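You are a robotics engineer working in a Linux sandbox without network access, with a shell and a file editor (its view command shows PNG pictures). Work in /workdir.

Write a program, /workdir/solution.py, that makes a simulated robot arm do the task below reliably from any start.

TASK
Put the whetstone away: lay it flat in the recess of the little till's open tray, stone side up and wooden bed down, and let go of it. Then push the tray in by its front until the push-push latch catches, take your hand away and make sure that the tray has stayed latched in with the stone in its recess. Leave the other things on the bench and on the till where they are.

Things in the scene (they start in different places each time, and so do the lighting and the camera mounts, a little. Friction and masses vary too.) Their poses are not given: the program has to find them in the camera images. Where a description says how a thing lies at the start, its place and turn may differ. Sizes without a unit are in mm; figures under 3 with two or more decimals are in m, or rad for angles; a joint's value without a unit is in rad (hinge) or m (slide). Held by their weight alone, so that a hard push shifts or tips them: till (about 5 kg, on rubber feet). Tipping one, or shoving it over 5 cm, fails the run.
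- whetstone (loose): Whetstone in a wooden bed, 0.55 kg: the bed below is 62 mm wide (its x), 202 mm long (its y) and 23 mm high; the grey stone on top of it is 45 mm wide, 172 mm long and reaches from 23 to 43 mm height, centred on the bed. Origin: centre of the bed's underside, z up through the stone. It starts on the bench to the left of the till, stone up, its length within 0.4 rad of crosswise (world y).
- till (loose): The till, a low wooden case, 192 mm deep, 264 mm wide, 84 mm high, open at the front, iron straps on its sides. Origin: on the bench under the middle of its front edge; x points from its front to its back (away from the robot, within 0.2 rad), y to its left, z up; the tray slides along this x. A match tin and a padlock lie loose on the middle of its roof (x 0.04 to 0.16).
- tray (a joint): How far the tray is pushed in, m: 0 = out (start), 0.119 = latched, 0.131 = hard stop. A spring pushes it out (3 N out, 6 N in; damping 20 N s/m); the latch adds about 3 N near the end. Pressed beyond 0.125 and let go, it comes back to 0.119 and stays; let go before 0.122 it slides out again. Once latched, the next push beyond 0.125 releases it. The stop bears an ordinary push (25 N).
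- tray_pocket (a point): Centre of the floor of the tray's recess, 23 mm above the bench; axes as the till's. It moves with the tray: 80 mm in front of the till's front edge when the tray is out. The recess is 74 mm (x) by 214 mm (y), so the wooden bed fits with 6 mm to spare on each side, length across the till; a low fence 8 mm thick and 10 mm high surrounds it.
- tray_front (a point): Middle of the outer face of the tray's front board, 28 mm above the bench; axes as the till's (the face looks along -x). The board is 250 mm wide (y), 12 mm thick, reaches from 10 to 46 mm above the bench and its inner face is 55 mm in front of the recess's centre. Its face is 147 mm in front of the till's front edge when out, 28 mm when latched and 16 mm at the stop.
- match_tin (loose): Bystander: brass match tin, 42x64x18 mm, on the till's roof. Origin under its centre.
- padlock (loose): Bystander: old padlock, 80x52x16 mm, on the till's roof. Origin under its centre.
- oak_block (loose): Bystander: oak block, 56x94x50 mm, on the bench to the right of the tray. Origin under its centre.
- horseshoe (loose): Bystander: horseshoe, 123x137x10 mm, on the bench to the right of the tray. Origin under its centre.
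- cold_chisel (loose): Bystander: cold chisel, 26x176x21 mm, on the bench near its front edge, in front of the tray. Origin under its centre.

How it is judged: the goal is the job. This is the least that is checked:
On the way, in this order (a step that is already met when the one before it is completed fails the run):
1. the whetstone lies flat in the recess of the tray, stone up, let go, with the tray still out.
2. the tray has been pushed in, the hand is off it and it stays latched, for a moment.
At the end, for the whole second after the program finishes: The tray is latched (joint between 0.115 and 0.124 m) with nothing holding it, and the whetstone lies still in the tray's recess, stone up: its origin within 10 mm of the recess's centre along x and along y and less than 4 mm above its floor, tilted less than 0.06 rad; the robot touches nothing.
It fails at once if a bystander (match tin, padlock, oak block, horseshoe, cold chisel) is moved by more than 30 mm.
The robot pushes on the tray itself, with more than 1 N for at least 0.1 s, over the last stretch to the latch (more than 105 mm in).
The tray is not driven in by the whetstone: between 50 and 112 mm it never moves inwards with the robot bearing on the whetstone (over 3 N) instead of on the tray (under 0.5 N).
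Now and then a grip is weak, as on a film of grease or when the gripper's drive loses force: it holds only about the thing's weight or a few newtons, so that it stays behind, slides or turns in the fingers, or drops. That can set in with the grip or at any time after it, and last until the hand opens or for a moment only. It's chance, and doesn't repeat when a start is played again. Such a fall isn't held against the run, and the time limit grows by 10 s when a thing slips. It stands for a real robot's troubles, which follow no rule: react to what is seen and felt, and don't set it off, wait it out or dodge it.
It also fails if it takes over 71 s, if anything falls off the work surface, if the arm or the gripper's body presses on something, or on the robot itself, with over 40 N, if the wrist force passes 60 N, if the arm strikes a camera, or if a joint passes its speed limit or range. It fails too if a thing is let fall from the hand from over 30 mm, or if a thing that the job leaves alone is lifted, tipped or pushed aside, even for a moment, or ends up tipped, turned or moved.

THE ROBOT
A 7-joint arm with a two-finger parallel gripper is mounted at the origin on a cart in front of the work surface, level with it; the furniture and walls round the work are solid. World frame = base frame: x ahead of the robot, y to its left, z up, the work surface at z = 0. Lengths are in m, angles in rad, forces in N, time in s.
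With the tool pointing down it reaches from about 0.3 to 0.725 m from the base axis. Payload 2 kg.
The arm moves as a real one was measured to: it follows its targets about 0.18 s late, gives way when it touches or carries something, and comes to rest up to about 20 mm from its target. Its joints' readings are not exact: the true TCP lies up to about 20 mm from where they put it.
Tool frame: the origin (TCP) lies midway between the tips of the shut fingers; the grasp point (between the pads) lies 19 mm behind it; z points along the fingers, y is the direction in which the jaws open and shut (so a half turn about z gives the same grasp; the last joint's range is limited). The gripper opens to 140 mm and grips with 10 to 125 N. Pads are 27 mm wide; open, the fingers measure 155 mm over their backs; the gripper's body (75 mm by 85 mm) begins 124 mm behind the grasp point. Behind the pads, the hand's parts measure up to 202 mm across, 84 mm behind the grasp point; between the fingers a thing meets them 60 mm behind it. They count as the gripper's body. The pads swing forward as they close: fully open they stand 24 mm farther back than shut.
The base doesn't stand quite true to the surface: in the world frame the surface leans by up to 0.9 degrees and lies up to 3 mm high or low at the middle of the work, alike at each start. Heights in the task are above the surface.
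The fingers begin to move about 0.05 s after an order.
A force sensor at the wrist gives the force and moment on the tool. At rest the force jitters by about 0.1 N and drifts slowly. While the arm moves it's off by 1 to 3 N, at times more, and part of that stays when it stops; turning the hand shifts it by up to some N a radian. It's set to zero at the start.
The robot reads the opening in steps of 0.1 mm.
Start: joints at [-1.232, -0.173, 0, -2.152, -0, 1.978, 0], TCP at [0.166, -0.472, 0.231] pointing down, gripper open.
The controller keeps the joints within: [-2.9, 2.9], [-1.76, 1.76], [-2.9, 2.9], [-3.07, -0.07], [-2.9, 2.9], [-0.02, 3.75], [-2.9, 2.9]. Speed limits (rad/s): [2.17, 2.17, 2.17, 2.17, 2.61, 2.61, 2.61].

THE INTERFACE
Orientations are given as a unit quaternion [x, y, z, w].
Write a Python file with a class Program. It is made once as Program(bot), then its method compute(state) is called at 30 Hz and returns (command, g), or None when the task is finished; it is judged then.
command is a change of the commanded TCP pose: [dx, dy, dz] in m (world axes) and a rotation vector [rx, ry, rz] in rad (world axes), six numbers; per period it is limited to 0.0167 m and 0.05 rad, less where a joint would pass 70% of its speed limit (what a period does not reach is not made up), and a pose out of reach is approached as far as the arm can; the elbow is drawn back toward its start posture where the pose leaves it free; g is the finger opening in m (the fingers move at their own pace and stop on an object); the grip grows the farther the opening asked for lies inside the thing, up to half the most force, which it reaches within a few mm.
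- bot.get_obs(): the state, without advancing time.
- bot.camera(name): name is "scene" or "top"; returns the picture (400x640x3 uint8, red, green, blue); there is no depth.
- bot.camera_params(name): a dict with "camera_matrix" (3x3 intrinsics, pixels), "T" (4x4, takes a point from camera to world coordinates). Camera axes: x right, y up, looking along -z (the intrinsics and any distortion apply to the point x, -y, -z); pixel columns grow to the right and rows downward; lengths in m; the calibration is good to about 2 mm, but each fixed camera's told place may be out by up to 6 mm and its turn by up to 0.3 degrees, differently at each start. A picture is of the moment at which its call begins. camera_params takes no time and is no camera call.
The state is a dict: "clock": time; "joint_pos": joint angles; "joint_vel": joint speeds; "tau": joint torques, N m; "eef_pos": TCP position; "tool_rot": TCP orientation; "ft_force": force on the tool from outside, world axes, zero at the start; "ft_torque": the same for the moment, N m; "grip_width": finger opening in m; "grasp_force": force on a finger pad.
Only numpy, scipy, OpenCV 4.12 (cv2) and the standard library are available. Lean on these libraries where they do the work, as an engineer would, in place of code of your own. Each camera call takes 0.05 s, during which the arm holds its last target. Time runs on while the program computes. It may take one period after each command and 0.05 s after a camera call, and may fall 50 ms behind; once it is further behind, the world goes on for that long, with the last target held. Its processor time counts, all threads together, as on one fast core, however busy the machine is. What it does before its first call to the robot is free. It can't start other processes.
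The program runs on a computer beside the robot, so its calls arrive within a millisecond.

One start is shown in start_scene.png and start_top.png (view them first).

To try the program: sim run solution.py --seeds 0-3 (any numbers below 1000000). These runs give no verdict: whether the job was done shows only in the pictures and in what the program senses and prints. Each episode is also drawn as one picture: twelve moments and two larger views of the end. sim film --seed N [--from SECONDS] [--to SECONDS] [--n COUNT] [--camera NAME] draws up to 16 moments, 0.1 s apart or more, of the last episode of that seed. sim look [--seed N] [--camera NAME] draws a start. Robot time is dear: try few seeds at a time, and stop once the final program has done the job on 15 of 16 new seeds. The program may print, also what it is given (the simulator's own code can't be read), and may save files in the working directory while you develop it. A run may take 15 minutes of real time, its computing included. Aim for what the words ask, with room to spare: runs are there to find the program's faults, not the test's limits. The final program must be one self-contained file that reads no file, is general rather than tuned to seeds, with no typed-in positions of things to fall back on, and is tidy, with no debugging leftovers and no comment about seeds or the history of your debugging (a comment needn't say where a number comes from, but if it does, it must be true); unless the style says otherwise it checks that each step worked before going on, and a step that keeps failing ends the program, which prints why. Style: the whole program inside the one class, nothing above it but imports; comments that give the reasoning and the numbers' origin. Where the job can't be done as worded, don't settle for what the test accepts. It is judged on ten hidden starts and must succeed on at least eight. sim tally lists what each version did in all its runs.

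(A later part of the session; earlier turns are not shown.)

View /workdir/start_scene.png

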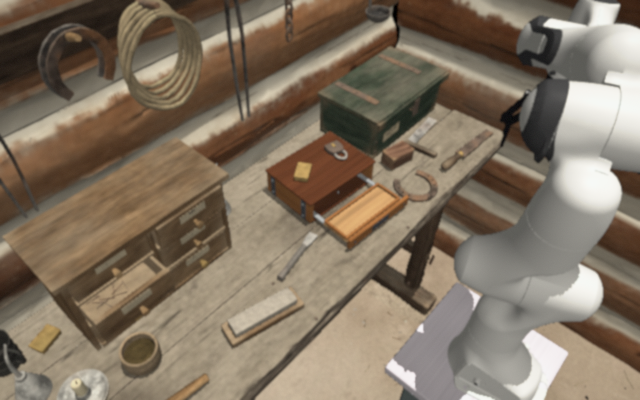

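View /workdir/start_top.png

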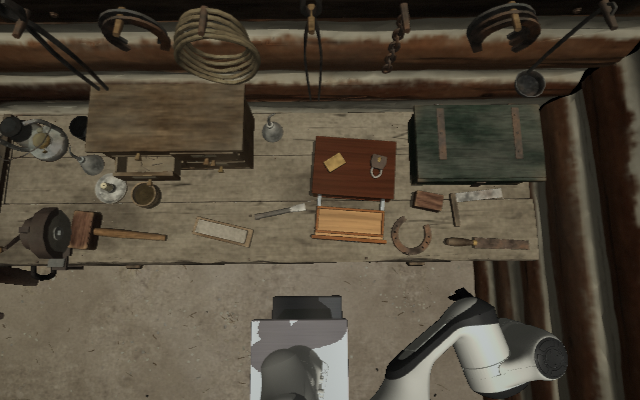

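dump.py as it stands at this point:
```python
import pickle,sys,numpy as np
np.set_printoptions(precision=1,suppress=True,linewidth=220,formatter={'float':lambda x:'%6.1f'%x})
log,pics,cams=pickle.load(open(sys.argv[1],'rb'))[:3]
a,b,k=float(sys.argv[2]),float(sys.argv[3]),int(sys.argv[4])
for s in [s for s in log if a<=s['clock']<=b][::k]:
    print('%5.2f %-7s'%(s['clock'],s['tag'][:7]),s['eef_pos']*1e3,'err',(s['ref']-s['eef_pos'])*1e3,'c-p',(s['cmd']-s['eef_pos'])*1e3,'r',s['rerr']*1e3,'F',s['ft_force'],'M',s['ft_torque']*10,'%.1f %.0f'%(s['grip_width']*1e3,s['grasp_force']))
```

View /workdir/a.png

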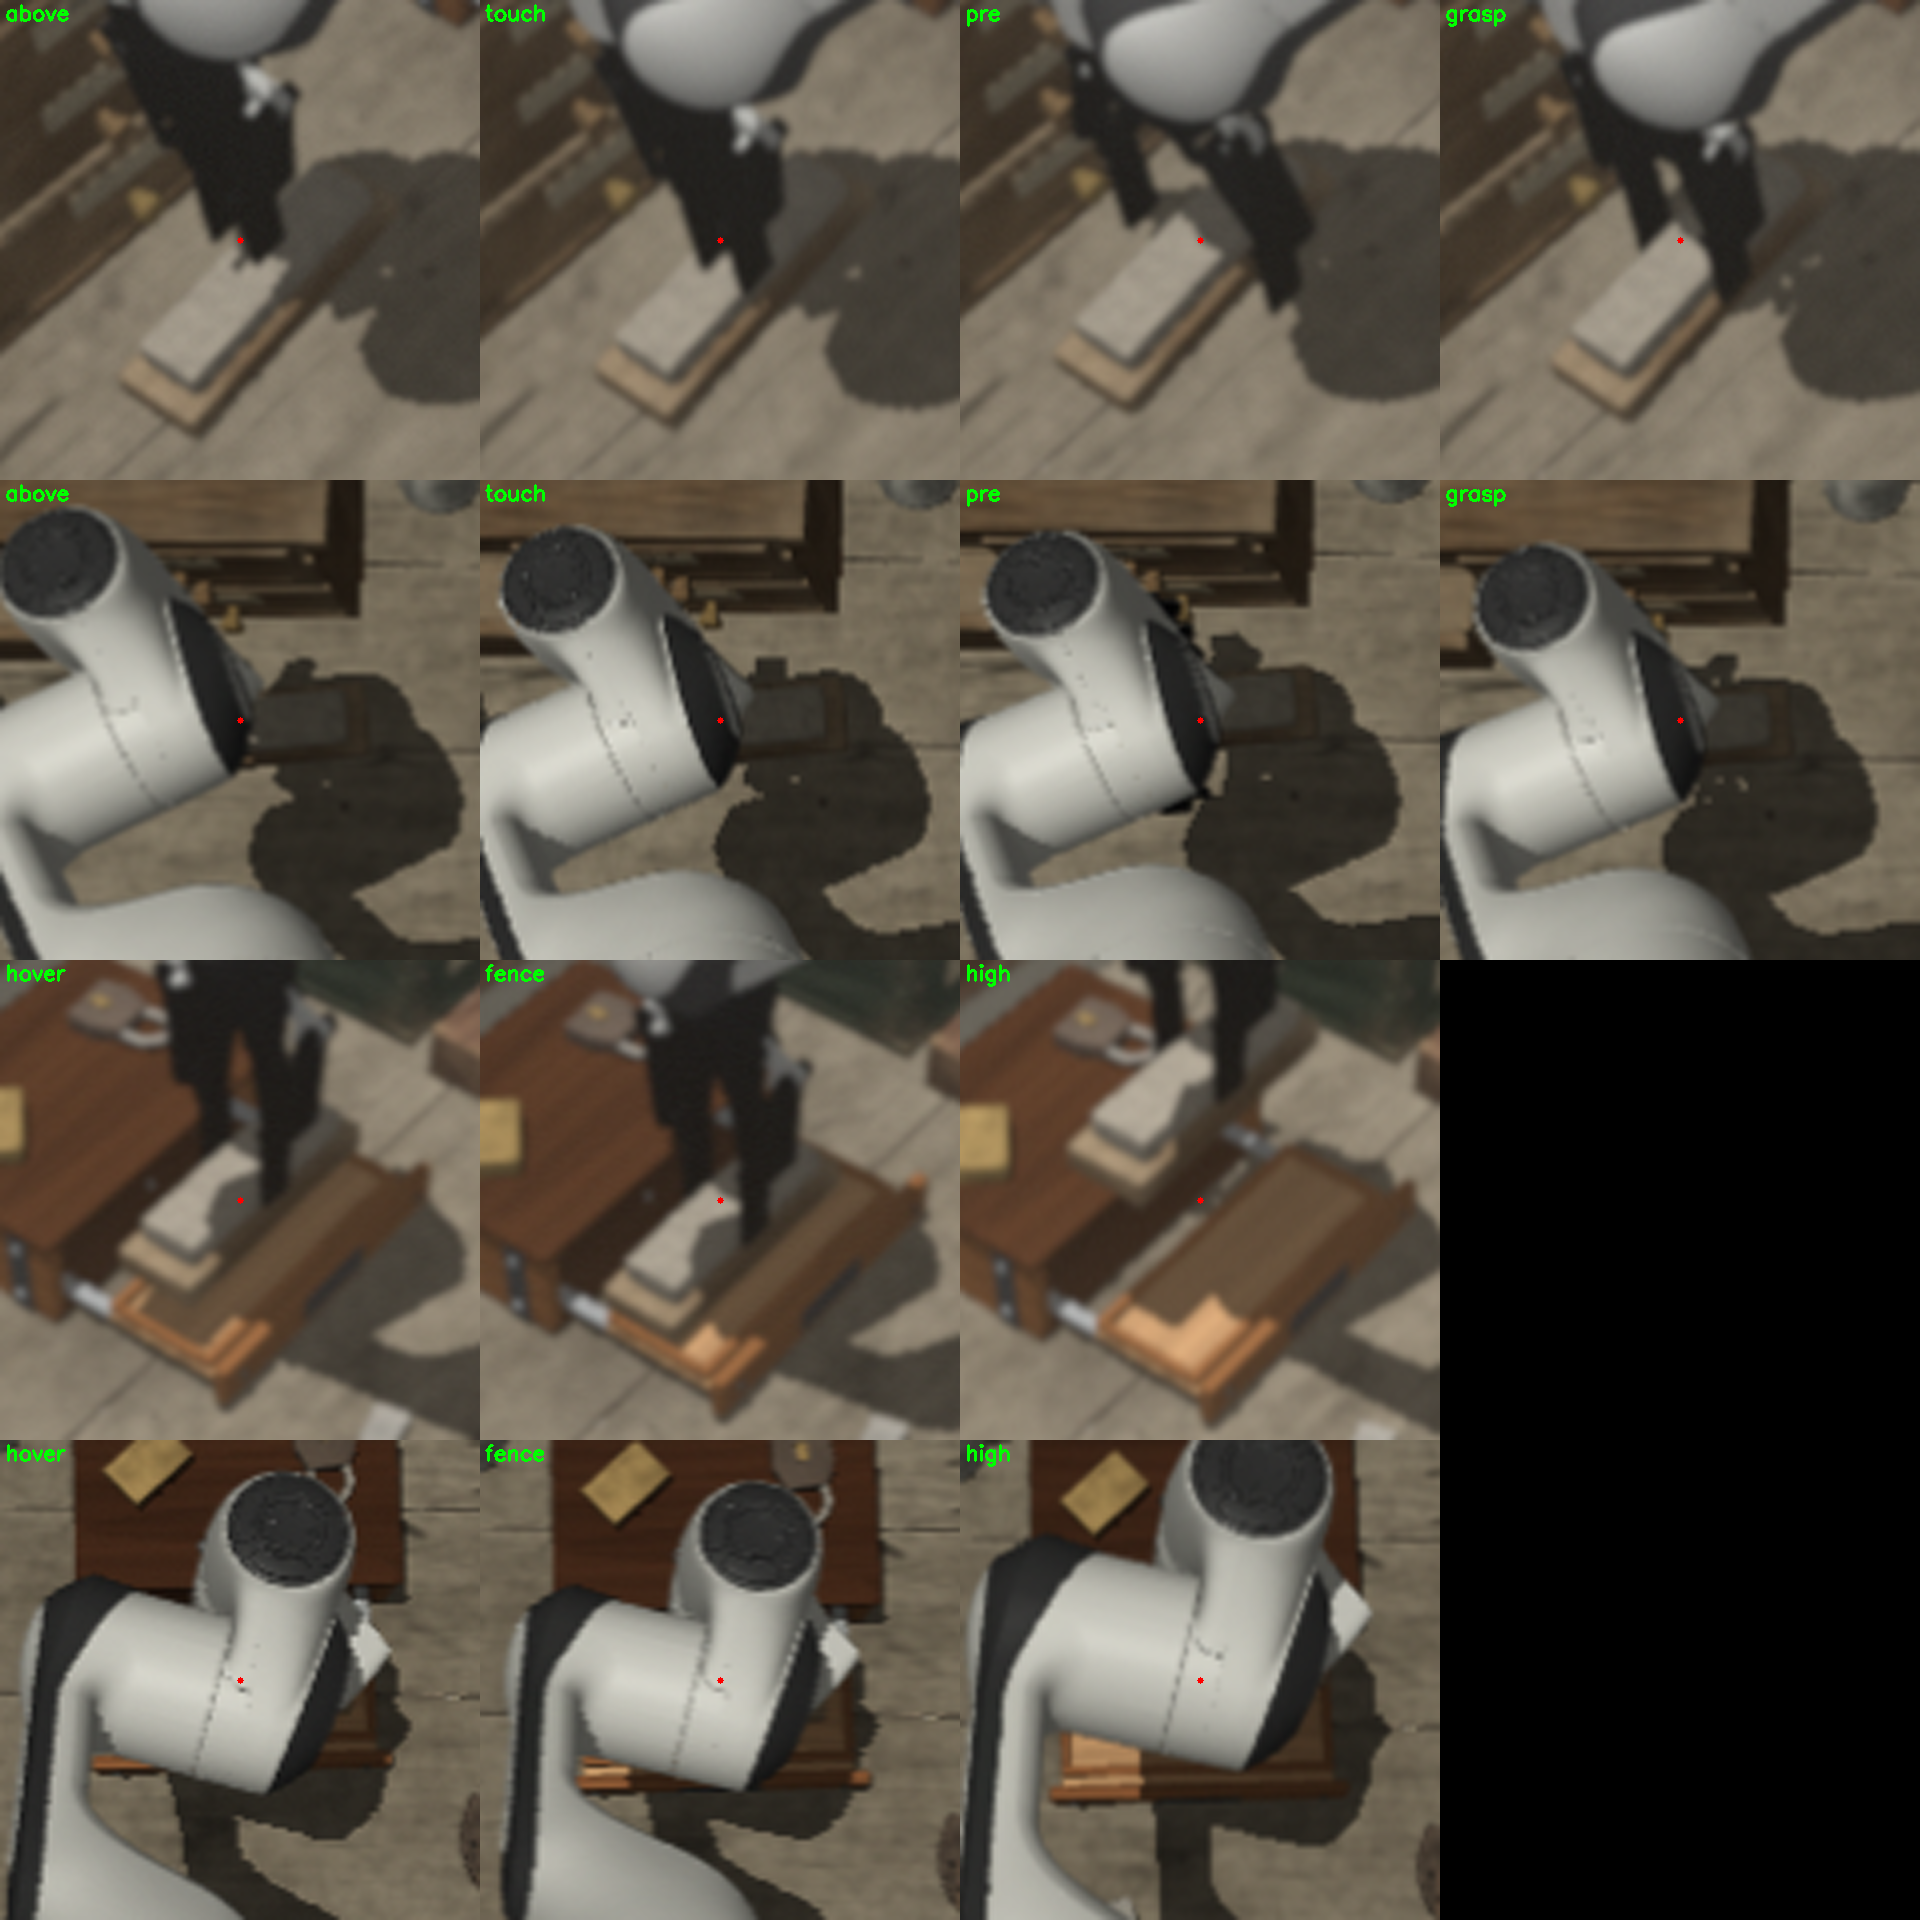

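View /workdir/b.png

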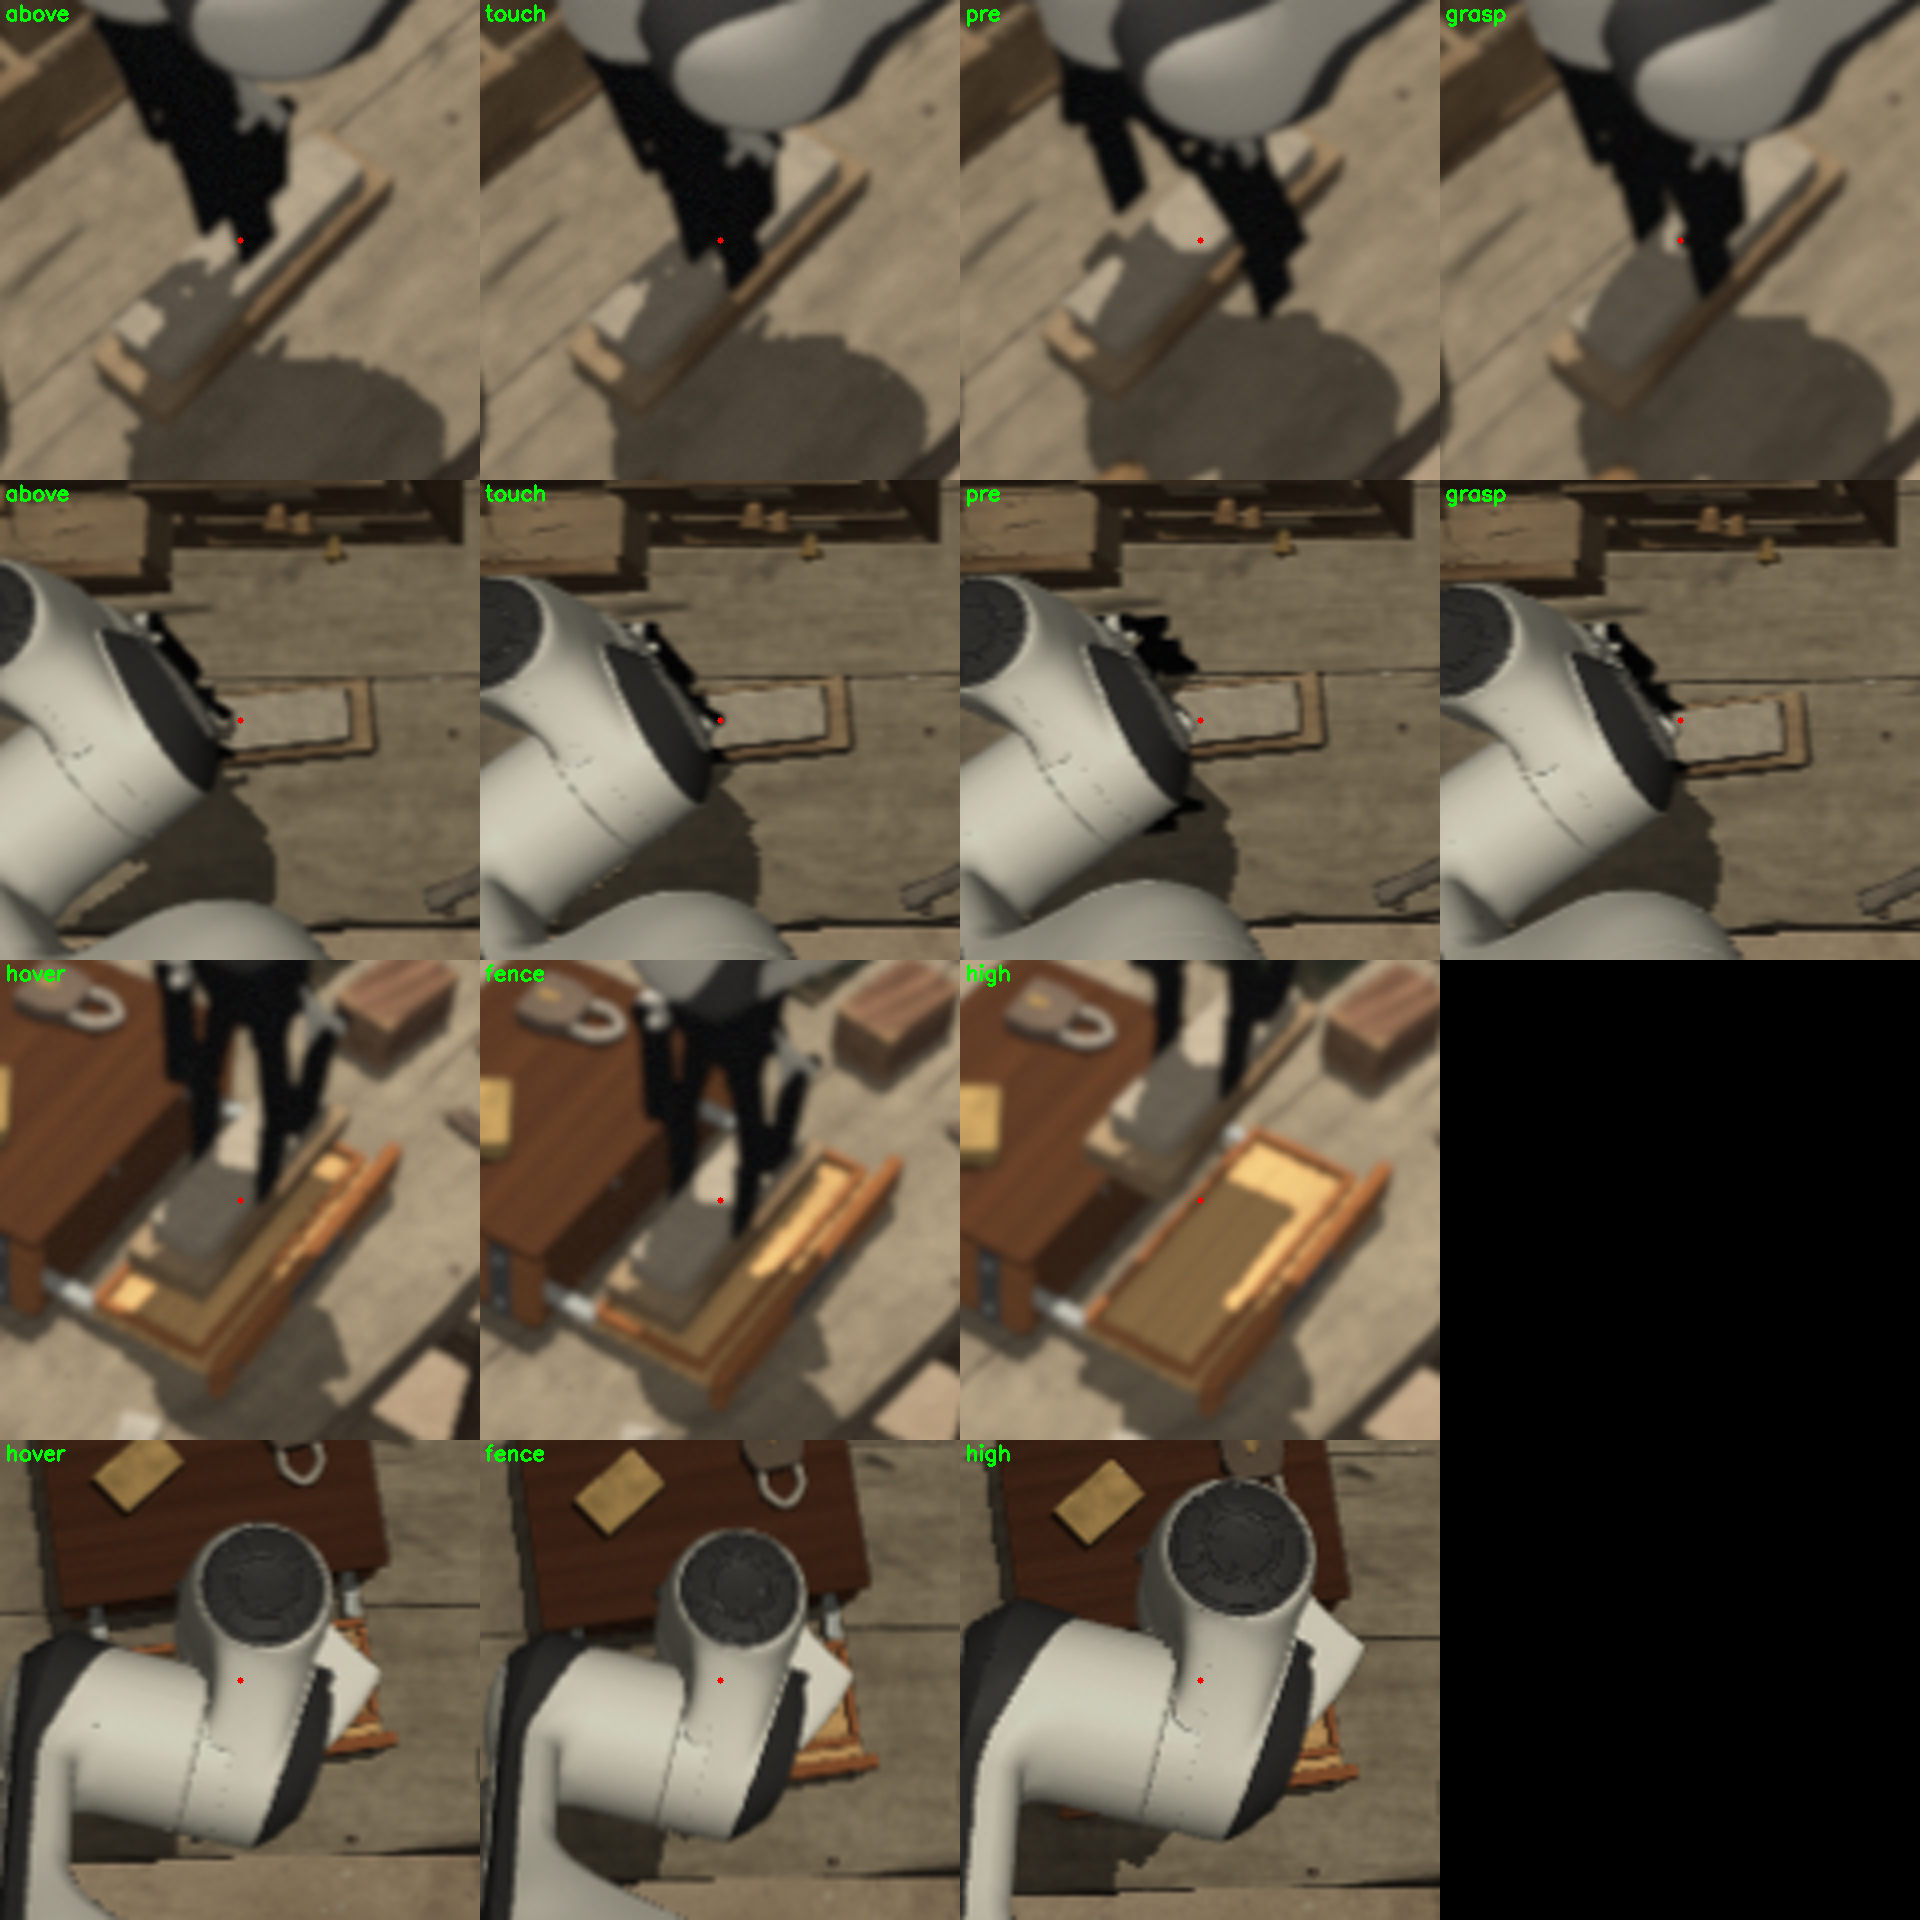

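```bash
cd /workdir; cat > v5.py <<'E'
import pickle,glob,cv2,numpy as np
d=pickle.load(open(sorted(glob.glob('data/s*.pkl'))[5],'rb'))
a=cv2.resize(d['top'][0][120:220,90:270,::-1],None,fx=9,fy=9,interpolation=2);b=cv2.resize(d['scene'][0][190:350,70:250,::-1],None,fx=9,fy=9,interpolation=2)
cv2.imwrite('a.png',np.vstack([cv2.convertScaleAbs(a,alpha=1.8),cv2.convertScaleAbs(b,alpha=1.4)]))
E
python3 v5.py;  python3 dump.py logs/e1092.pkl 7.7 14.2 4
```

View /workdir/a.png

View /workdir/pics/film_8_0.png

```text
 7.71 touch   [ 501.6  340.9   63.6] err [   1.9    1.8   -7.7] c-p [   3.2    6.9   -7.1] r [   0.4    2.2    0.0] F [   0.3    0.1    0.1] M [   0.7   -0.9    0.0] 25.0 0
 7.84 touch   [ 501.9  341.2   59.2] err [   1.7    1.4   -6.7] c-p [   3.3    6.9   -6.3] r [   0.2    1.3   -0.0] F [  -0.3    0.6    0.3] M [   0.8   -0.9   -0.0] 25.0 0
 7.97 touch   [ 502.2  341.6   55.4] err [   1.4    1.1   -6.2] c-p [   3.3    6.8   -6.0] r [   0.1    0.7   -0.0] F [   0.4    0.1    0.4] M [   0.7   -0.9    0.1] 25.0 0
 8.11 touch   [ 502.4  341.9   51.9] err [   1.1    0.8   -6.1] c-p [   3.3    6.6   -5.9] r [  -0.1    0.3   -0.1] F [   0.1    0.3    0.3] M [   0.7   -0.9    0.0] 25.0 0
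 8.24 touched [ 502.7  342.1   51.3] err [   0.9    0.6   -5.5] c-p [   3.0    6.5   -5.3] r [  -0.1    0.9    0.5] F [  -1.7   -0.9    7.5] M [  -3.4    4.7   -0.0] 25.0 4
 8.38 touched [ 502.7  342.1   51.3] err [   0.9    0.6   -5.5] c-p [   3.0    6.5   -5.3] r [   0.2    1.0    0.5] F [  -1.7   -1.0    7.6] M [  -3.6    4.5   -0.0] 25.0 4
 8.51 touched [ 502.6  342.1   51.3] err [   0.9    0.6   -5.5] c-p [   3.0    6.5   -5.3] r [   0.3    1.0    0.5] F [  -1.6   -1.1    7.7] M [  -3.7    4.5   -0.0] 25.0 4
 8.64 up      [ 502.6  342.1   51.4] err [   0.9    0.6   -5.3] c-p [   3.0    6.5   -5.0] r [   0.3    1.0    0.5] F [  -1.7   -1.0    7.6] M [  -3.6    4.5   -0.1] 25.0 4
 8.88 up      [ 502.6  342.1   51.4] err [   0.6    0.4   -0.5] c-p [   2.7    6.2   -0.3] r [   0.4    1.1    0.4] F [  -1.6   -1.0    7.3] M [  -3.7    4.3   -0.1] 25.0 3
 9.01 up      [ 502.7  342.1   51.5] err [   0.1    0.0    5.7] c-p [   2.3    5.9    5.9] r [  -0.1    0.9    0.5] F [  -1.3   -0.8    4.4] M [  -2.8    3.2   -0.1] 25.0 2
 9.14 up      [ 502.7  342.1   51.7] err [  -0.0   -0.1    7.7] c-p [   2.2    5.8    7.9] r [  -0.8    0.6    0.5] F [  -0.8   -0.5    1.6] M [  -2.0    2.1   -0.0] 25.0 1
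 9.28 up      [ 502.6  342.3   51.7] err [   0.1   -0.2    7.6] c-p [   2.3    5.6    9.4] r [  -1.5    0.1    0.2] F [  -0.0    0.3    0.2] M [   0.6   -0.8   -0.0] 43.2 0
 9.41 up      [ 502.6  342.4   51.8] err [   0.1   -0.4    7.5] c-p [   2.4    5.4   11.7] r [  -1.7    0.2   -0.1] F [  -0.1    0.4    0.2] M [   0.6   -0.8   -0.0] 76.6 0
 9.54 up      [ 503.1  342.8   53.0] err [  -0.4   -0.8    6.3] c-p [   1.8    4.8   12.6] r [  -2.6    2.1   -0.2] F [   0.0    0.4    0.2] M [   0.7   -0.8    0.0] 108.6 0
 9.68 up      [ 504.2  343.4   55.3] err [  -1.5   -1.4    4.0] c-p [   0.4    3.8   11.9] r [  -4.4    5.5   -0.2] F [   0.4    0.2   -0.1] M [   0.7   -0.8   -0.0] 110.0 0
 9.81 up      [ 505.1  343.8   57.5] err [  -2.4   -1.8    1.8] c-p [  -1.2    2.9   10.6] r [  -6.1    8.7   -0.1] F [  -0.1   -0.1    0.5] M [   0.7   -0.8   -0.0] 110.0 0
 9.94 down    [ 505.7  344.1   58.9] err [  -3.0   -2.1   -2.9] c-p [  -2.3    2.2    6.1] r [  -7.1   10.7    0.0] F [  -0.3    0.1   -0.1] M [   0.6   -0.7   -0.0] 110.0 0
10.07 down    [ 505.8  344.1   59.1] err [  -3.1   -2.0  -10.7] c-p [  -3.1    1.8   -1.7] r [  -7.1   11.1    0.1] F [  -0.1   -0.0   -0.2] M [   0.6   -0.7    0.0] 110.0 0
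10.21 down    [ 505.8  343.8   58.8] err [  -3.1   -1.8  -18.8] c-p [  -3.7    1.7  -10.3] r [  -6.5   11.0    0.1] F [   0.1   -0.1    0.5] M [   0.6   -0.9    0.0] 110.0 0
10.34 down    [ 504.3  342.8   55.3] err [  -1.6   -0.8  -21.1] c-p [  -2.7    2.4  -14.1] r [  -3.0    6.2    0.1] F [   0.7   -0.4    0.6] M [   0.7   -0.9   -0.0] 110.0 0
10.47 down    [ 501.2  340.8   47.8] err [   1.5    1.3  -14.5] c-p [   0.6    4.6  -10.0] r [   4.0   -4.3   -0.0] F [   0.7   -0.0   -0.1] M [   0.8   -0.9    0.0] 110.0 0
10.61 down    [ 499.3  339.6   40.6] err [   3.4    2.4   -7.3] c-p [   3.4    6.5   -5.4] r [   8.4  -11.6   -0.1] F [   0.7   -0.0   -0.7] M [   0.9   -1.1    0.1] 110.0 0
10.74 down    [ 499.7  340.0   36.2] err [   2.9    2.0   -2.9] c-p [   4.0    6.8   -2.4] r [   7.8  -11.6   -0.1] F [   0.2    0.1   -0.3] M [   0.9   -1.1    0.0] 110.0 0
10.88 down    [ 501.0  341.0   34.2] err [   1.6    1.0   -0.9] c-p [   3.3    6.3   -0.9] r [   5.3   -8.6   -0.2] F [   0.2    0.3    0.1] M [   0.9   -1.2    0.1] 110.0 0
11.11 close   [ 502.7  342.1   33.5] err [   0.0   -0.1   -0.1] c-p [   1.8    5.2   -0.2] r [   1.8   -3.4   -0.2] F [   0.2    0.3   -0.2] M [   0.9   -1.1    0.0] 107.6 0
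11.24 close   [ 503.2  342.5   33.5] err [  -0.5   -0.4   -0.2] c-p [   1.3    4.8   -0.3] r [   0.9   -1.9   -0.2] F [   7.6    1.1    3.6] M [  -2.2  -25.3    1.5] 75.2 2
11.38 close   [ 509.0  344.0   35.3] err [  -6.3   -2.0   -2.0] c-p [  -4.5    3.3   -2.1] r [  -7.8   11.6    0.0] F [  -6.2   -3.7   22.4] M [ -12.2   28.4    3.6] 42.8 45
11.51 close   [ 508.4  344.4   35.7] err [  -5.7   -2.4   -2.4] c-p [  -3.9    2.9   -2.5] r [  -8.2   11.2   -0.9] F [   0.3   -0.7    3.7] M [  -1.8   -3.2   -0.3] 41.7 66
11.64 close   [ 508.4  344.4   35.7] err [  -5.7   -2.3   -2.4] c-p [  -3.9    2.9   -2.5] r [  -7.7   11.5   -1.2] F [   0.0   -0.6    4.0] M [  -1.1   -1.9   -0.9] 41.7 66
11.78 close   [ 508.4  344.4   35.7] err [  -5.7   -2.3   -2.4] c-p [  -3.9    3.0   -2.4] r [  -7.4   11.7   -1.3] F [  -0.1   -0.6    4.8] M [  -1.6   -1.2   -0.6] 41.7 67
11.91 close   [ 508.4  344.4   35.7] err [  -5.7   -2.3   -2.4] c-p [  -3.9    3.0   -2.4] r [  -7.2   11.8   -1.1] F [  -0.2   -0.8    5.3] M [  -1.8   -0.6   -0.3] 41.7 67
12.04 close   [ 508.4  344.4   35.7] err [  -5.7   -2.3   -2.4] c-p [  -3.9    3.0   -2.4] r [  -7.0   11.9   -0.9] F [  -0.0   -0.9    5.4] M [  -1.8   -0.4   -0.1] 41.7 67
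12.18 close   [ 508.4  344.4   35.7] err [  -5.7   -2.3   -2.4] c-p [  -3.9    3.0   -2.4] r [  -6.9   12.0   -0.7] F [  -0.3   -0.9    5.4] M [  -1.8   -0.3    0.2] 41.7 67
12.31 close   [ 508.4  344.4   35.7] err [  -5.7   -2.3   -2.4] c-p [  -3.9    3.0   -2.4] r [  -6.8   12.1   -0.7] F [  -0.2   -0.8    5.4] M [  -1.8   -0.3    0.2] 41.7 67
12.44 close   [ 508.4  344.4   35.7] err [  -5.7   -2.3   -2.4] c-p [  -3.9    3.0   -2.4] r [  -6.8   12.1   -0.7] F [  -0.1   -0.9    5.4] M [  -1.8   -0.3    0.2] 41.7 67
12.68 lift    [ 508.4  344.4   35.7] err [  -5.7   -2.3   -1.5] c-p [  -4.4    2.7   -1.8] r [  -6.8   12.1   -0.7] F [  -0.1   -0.9    5.5] M [  -1.7   -0.3    0.3] 41.7 67
12.81 lift    [ 508.4  344.4   35.7] err [  -5.7   -2.4    4.9] c-p [  -5.6    2.2    4.1] r [  -6.8   12.1   -0.7] F [   0.0   -0.7    4.7] M [  -1.5   -0.9    0.2] 41.7 67
12.94 lift    [ 508.4  344.4   35.8] err [  -5.7   -2.4   15.7] c-p [  -6.8    1.7   14.5] r [  -6.9   12.3   -0.7] F [   0.8   -0.3    1.0] M [  -0.0   -3.8    0.2] 41.7 66
13.07 lift    [ 508.4  344.5   36.0] err [  -5.7   -2.5   28.8] c-p [  -7.9    1.1   28.5] r [  -7.1   12.4   -0.4] F [   0.5   -0.1   -3.9] M [  -0.1   -2.8    0.1] 41.7 66
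13.21 lift    [ 506.0  344.2   37.3] err [  -3.3   -2.2   41.3] c-p [  -6.4    1.0   43.7] r [  -5.2    6.7    0.2] F [   0.4    0.3   -5.5] M [   1.3   -1.3   -0.0] 41.7 66
13.34 lift    [ 502.6  342.9   46.0] err [   0.0   -0.9   45.1] c-p [  -3.3    2.0   51.6] r [  -0.8   -0.3    0.2] F [   0.6   -0.3   -6.9] M [   1.1   -1.0   -0.0] 41.7 66
13.47 lift    [ 501.8  342.4   63.1] err [   0.9   -0.4   36.8] c-p [  -2.2    2.4   47.5] r [   1.1   -1.8    0.5] F [  -0.7   -0.4   -5.4] M [   1.4   -1.4   -0.0] 41.7 66
13.61 lift    [ 502.3  342.3   82.3] err [   0.4   -0.3   21.0] c-p [  -2.6    2.4   34.5] r [   0.2    1.1    1.2] F [   0.2   -0.5   -4.7] M [   1.4   -1.6    0.0] 41.7 66
13.74 lift    [ 502.5  342.1   96.5] err [   0.2   -0.1    6.8] c-p [  -2.8    2.5   22.6] r [  -1.6    4.4    1.4] F [   0.6   -0.1   -3.7] M [   1.3   -1.5   -0.0] 41.7 66
13.88 lift    [ 502.1  341.7  102.4] err [   0.6    0.3    0.9] c-p [  -2.3    3.0   17.5] r [  -2.2    5.3    1.1] F [   0.3    0.2   -4.6] M [   1.2   -1.3   -0.0] 41.7 66
14.01 lift    [ 501.4  341.1  102.7] err [   1.3    0.9    0.6] c-p [  -1.3    3.8   17.3] r [  -0.9    3.2    0.7] F [   0.1    0.1   -5.3] M [   1.2   -1.3   -0.0] 41.7 66
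14.14 carry   [ 500.8  340.6  102.5] err [   1.8    1.2    0.8] c-p [  -0.2    4.4   17.7] r [   0.2    1.2    0.4] F [  -0.0    0.3   -5.2] M [   1.3   -1.4   -0.0] 41.7 66
```

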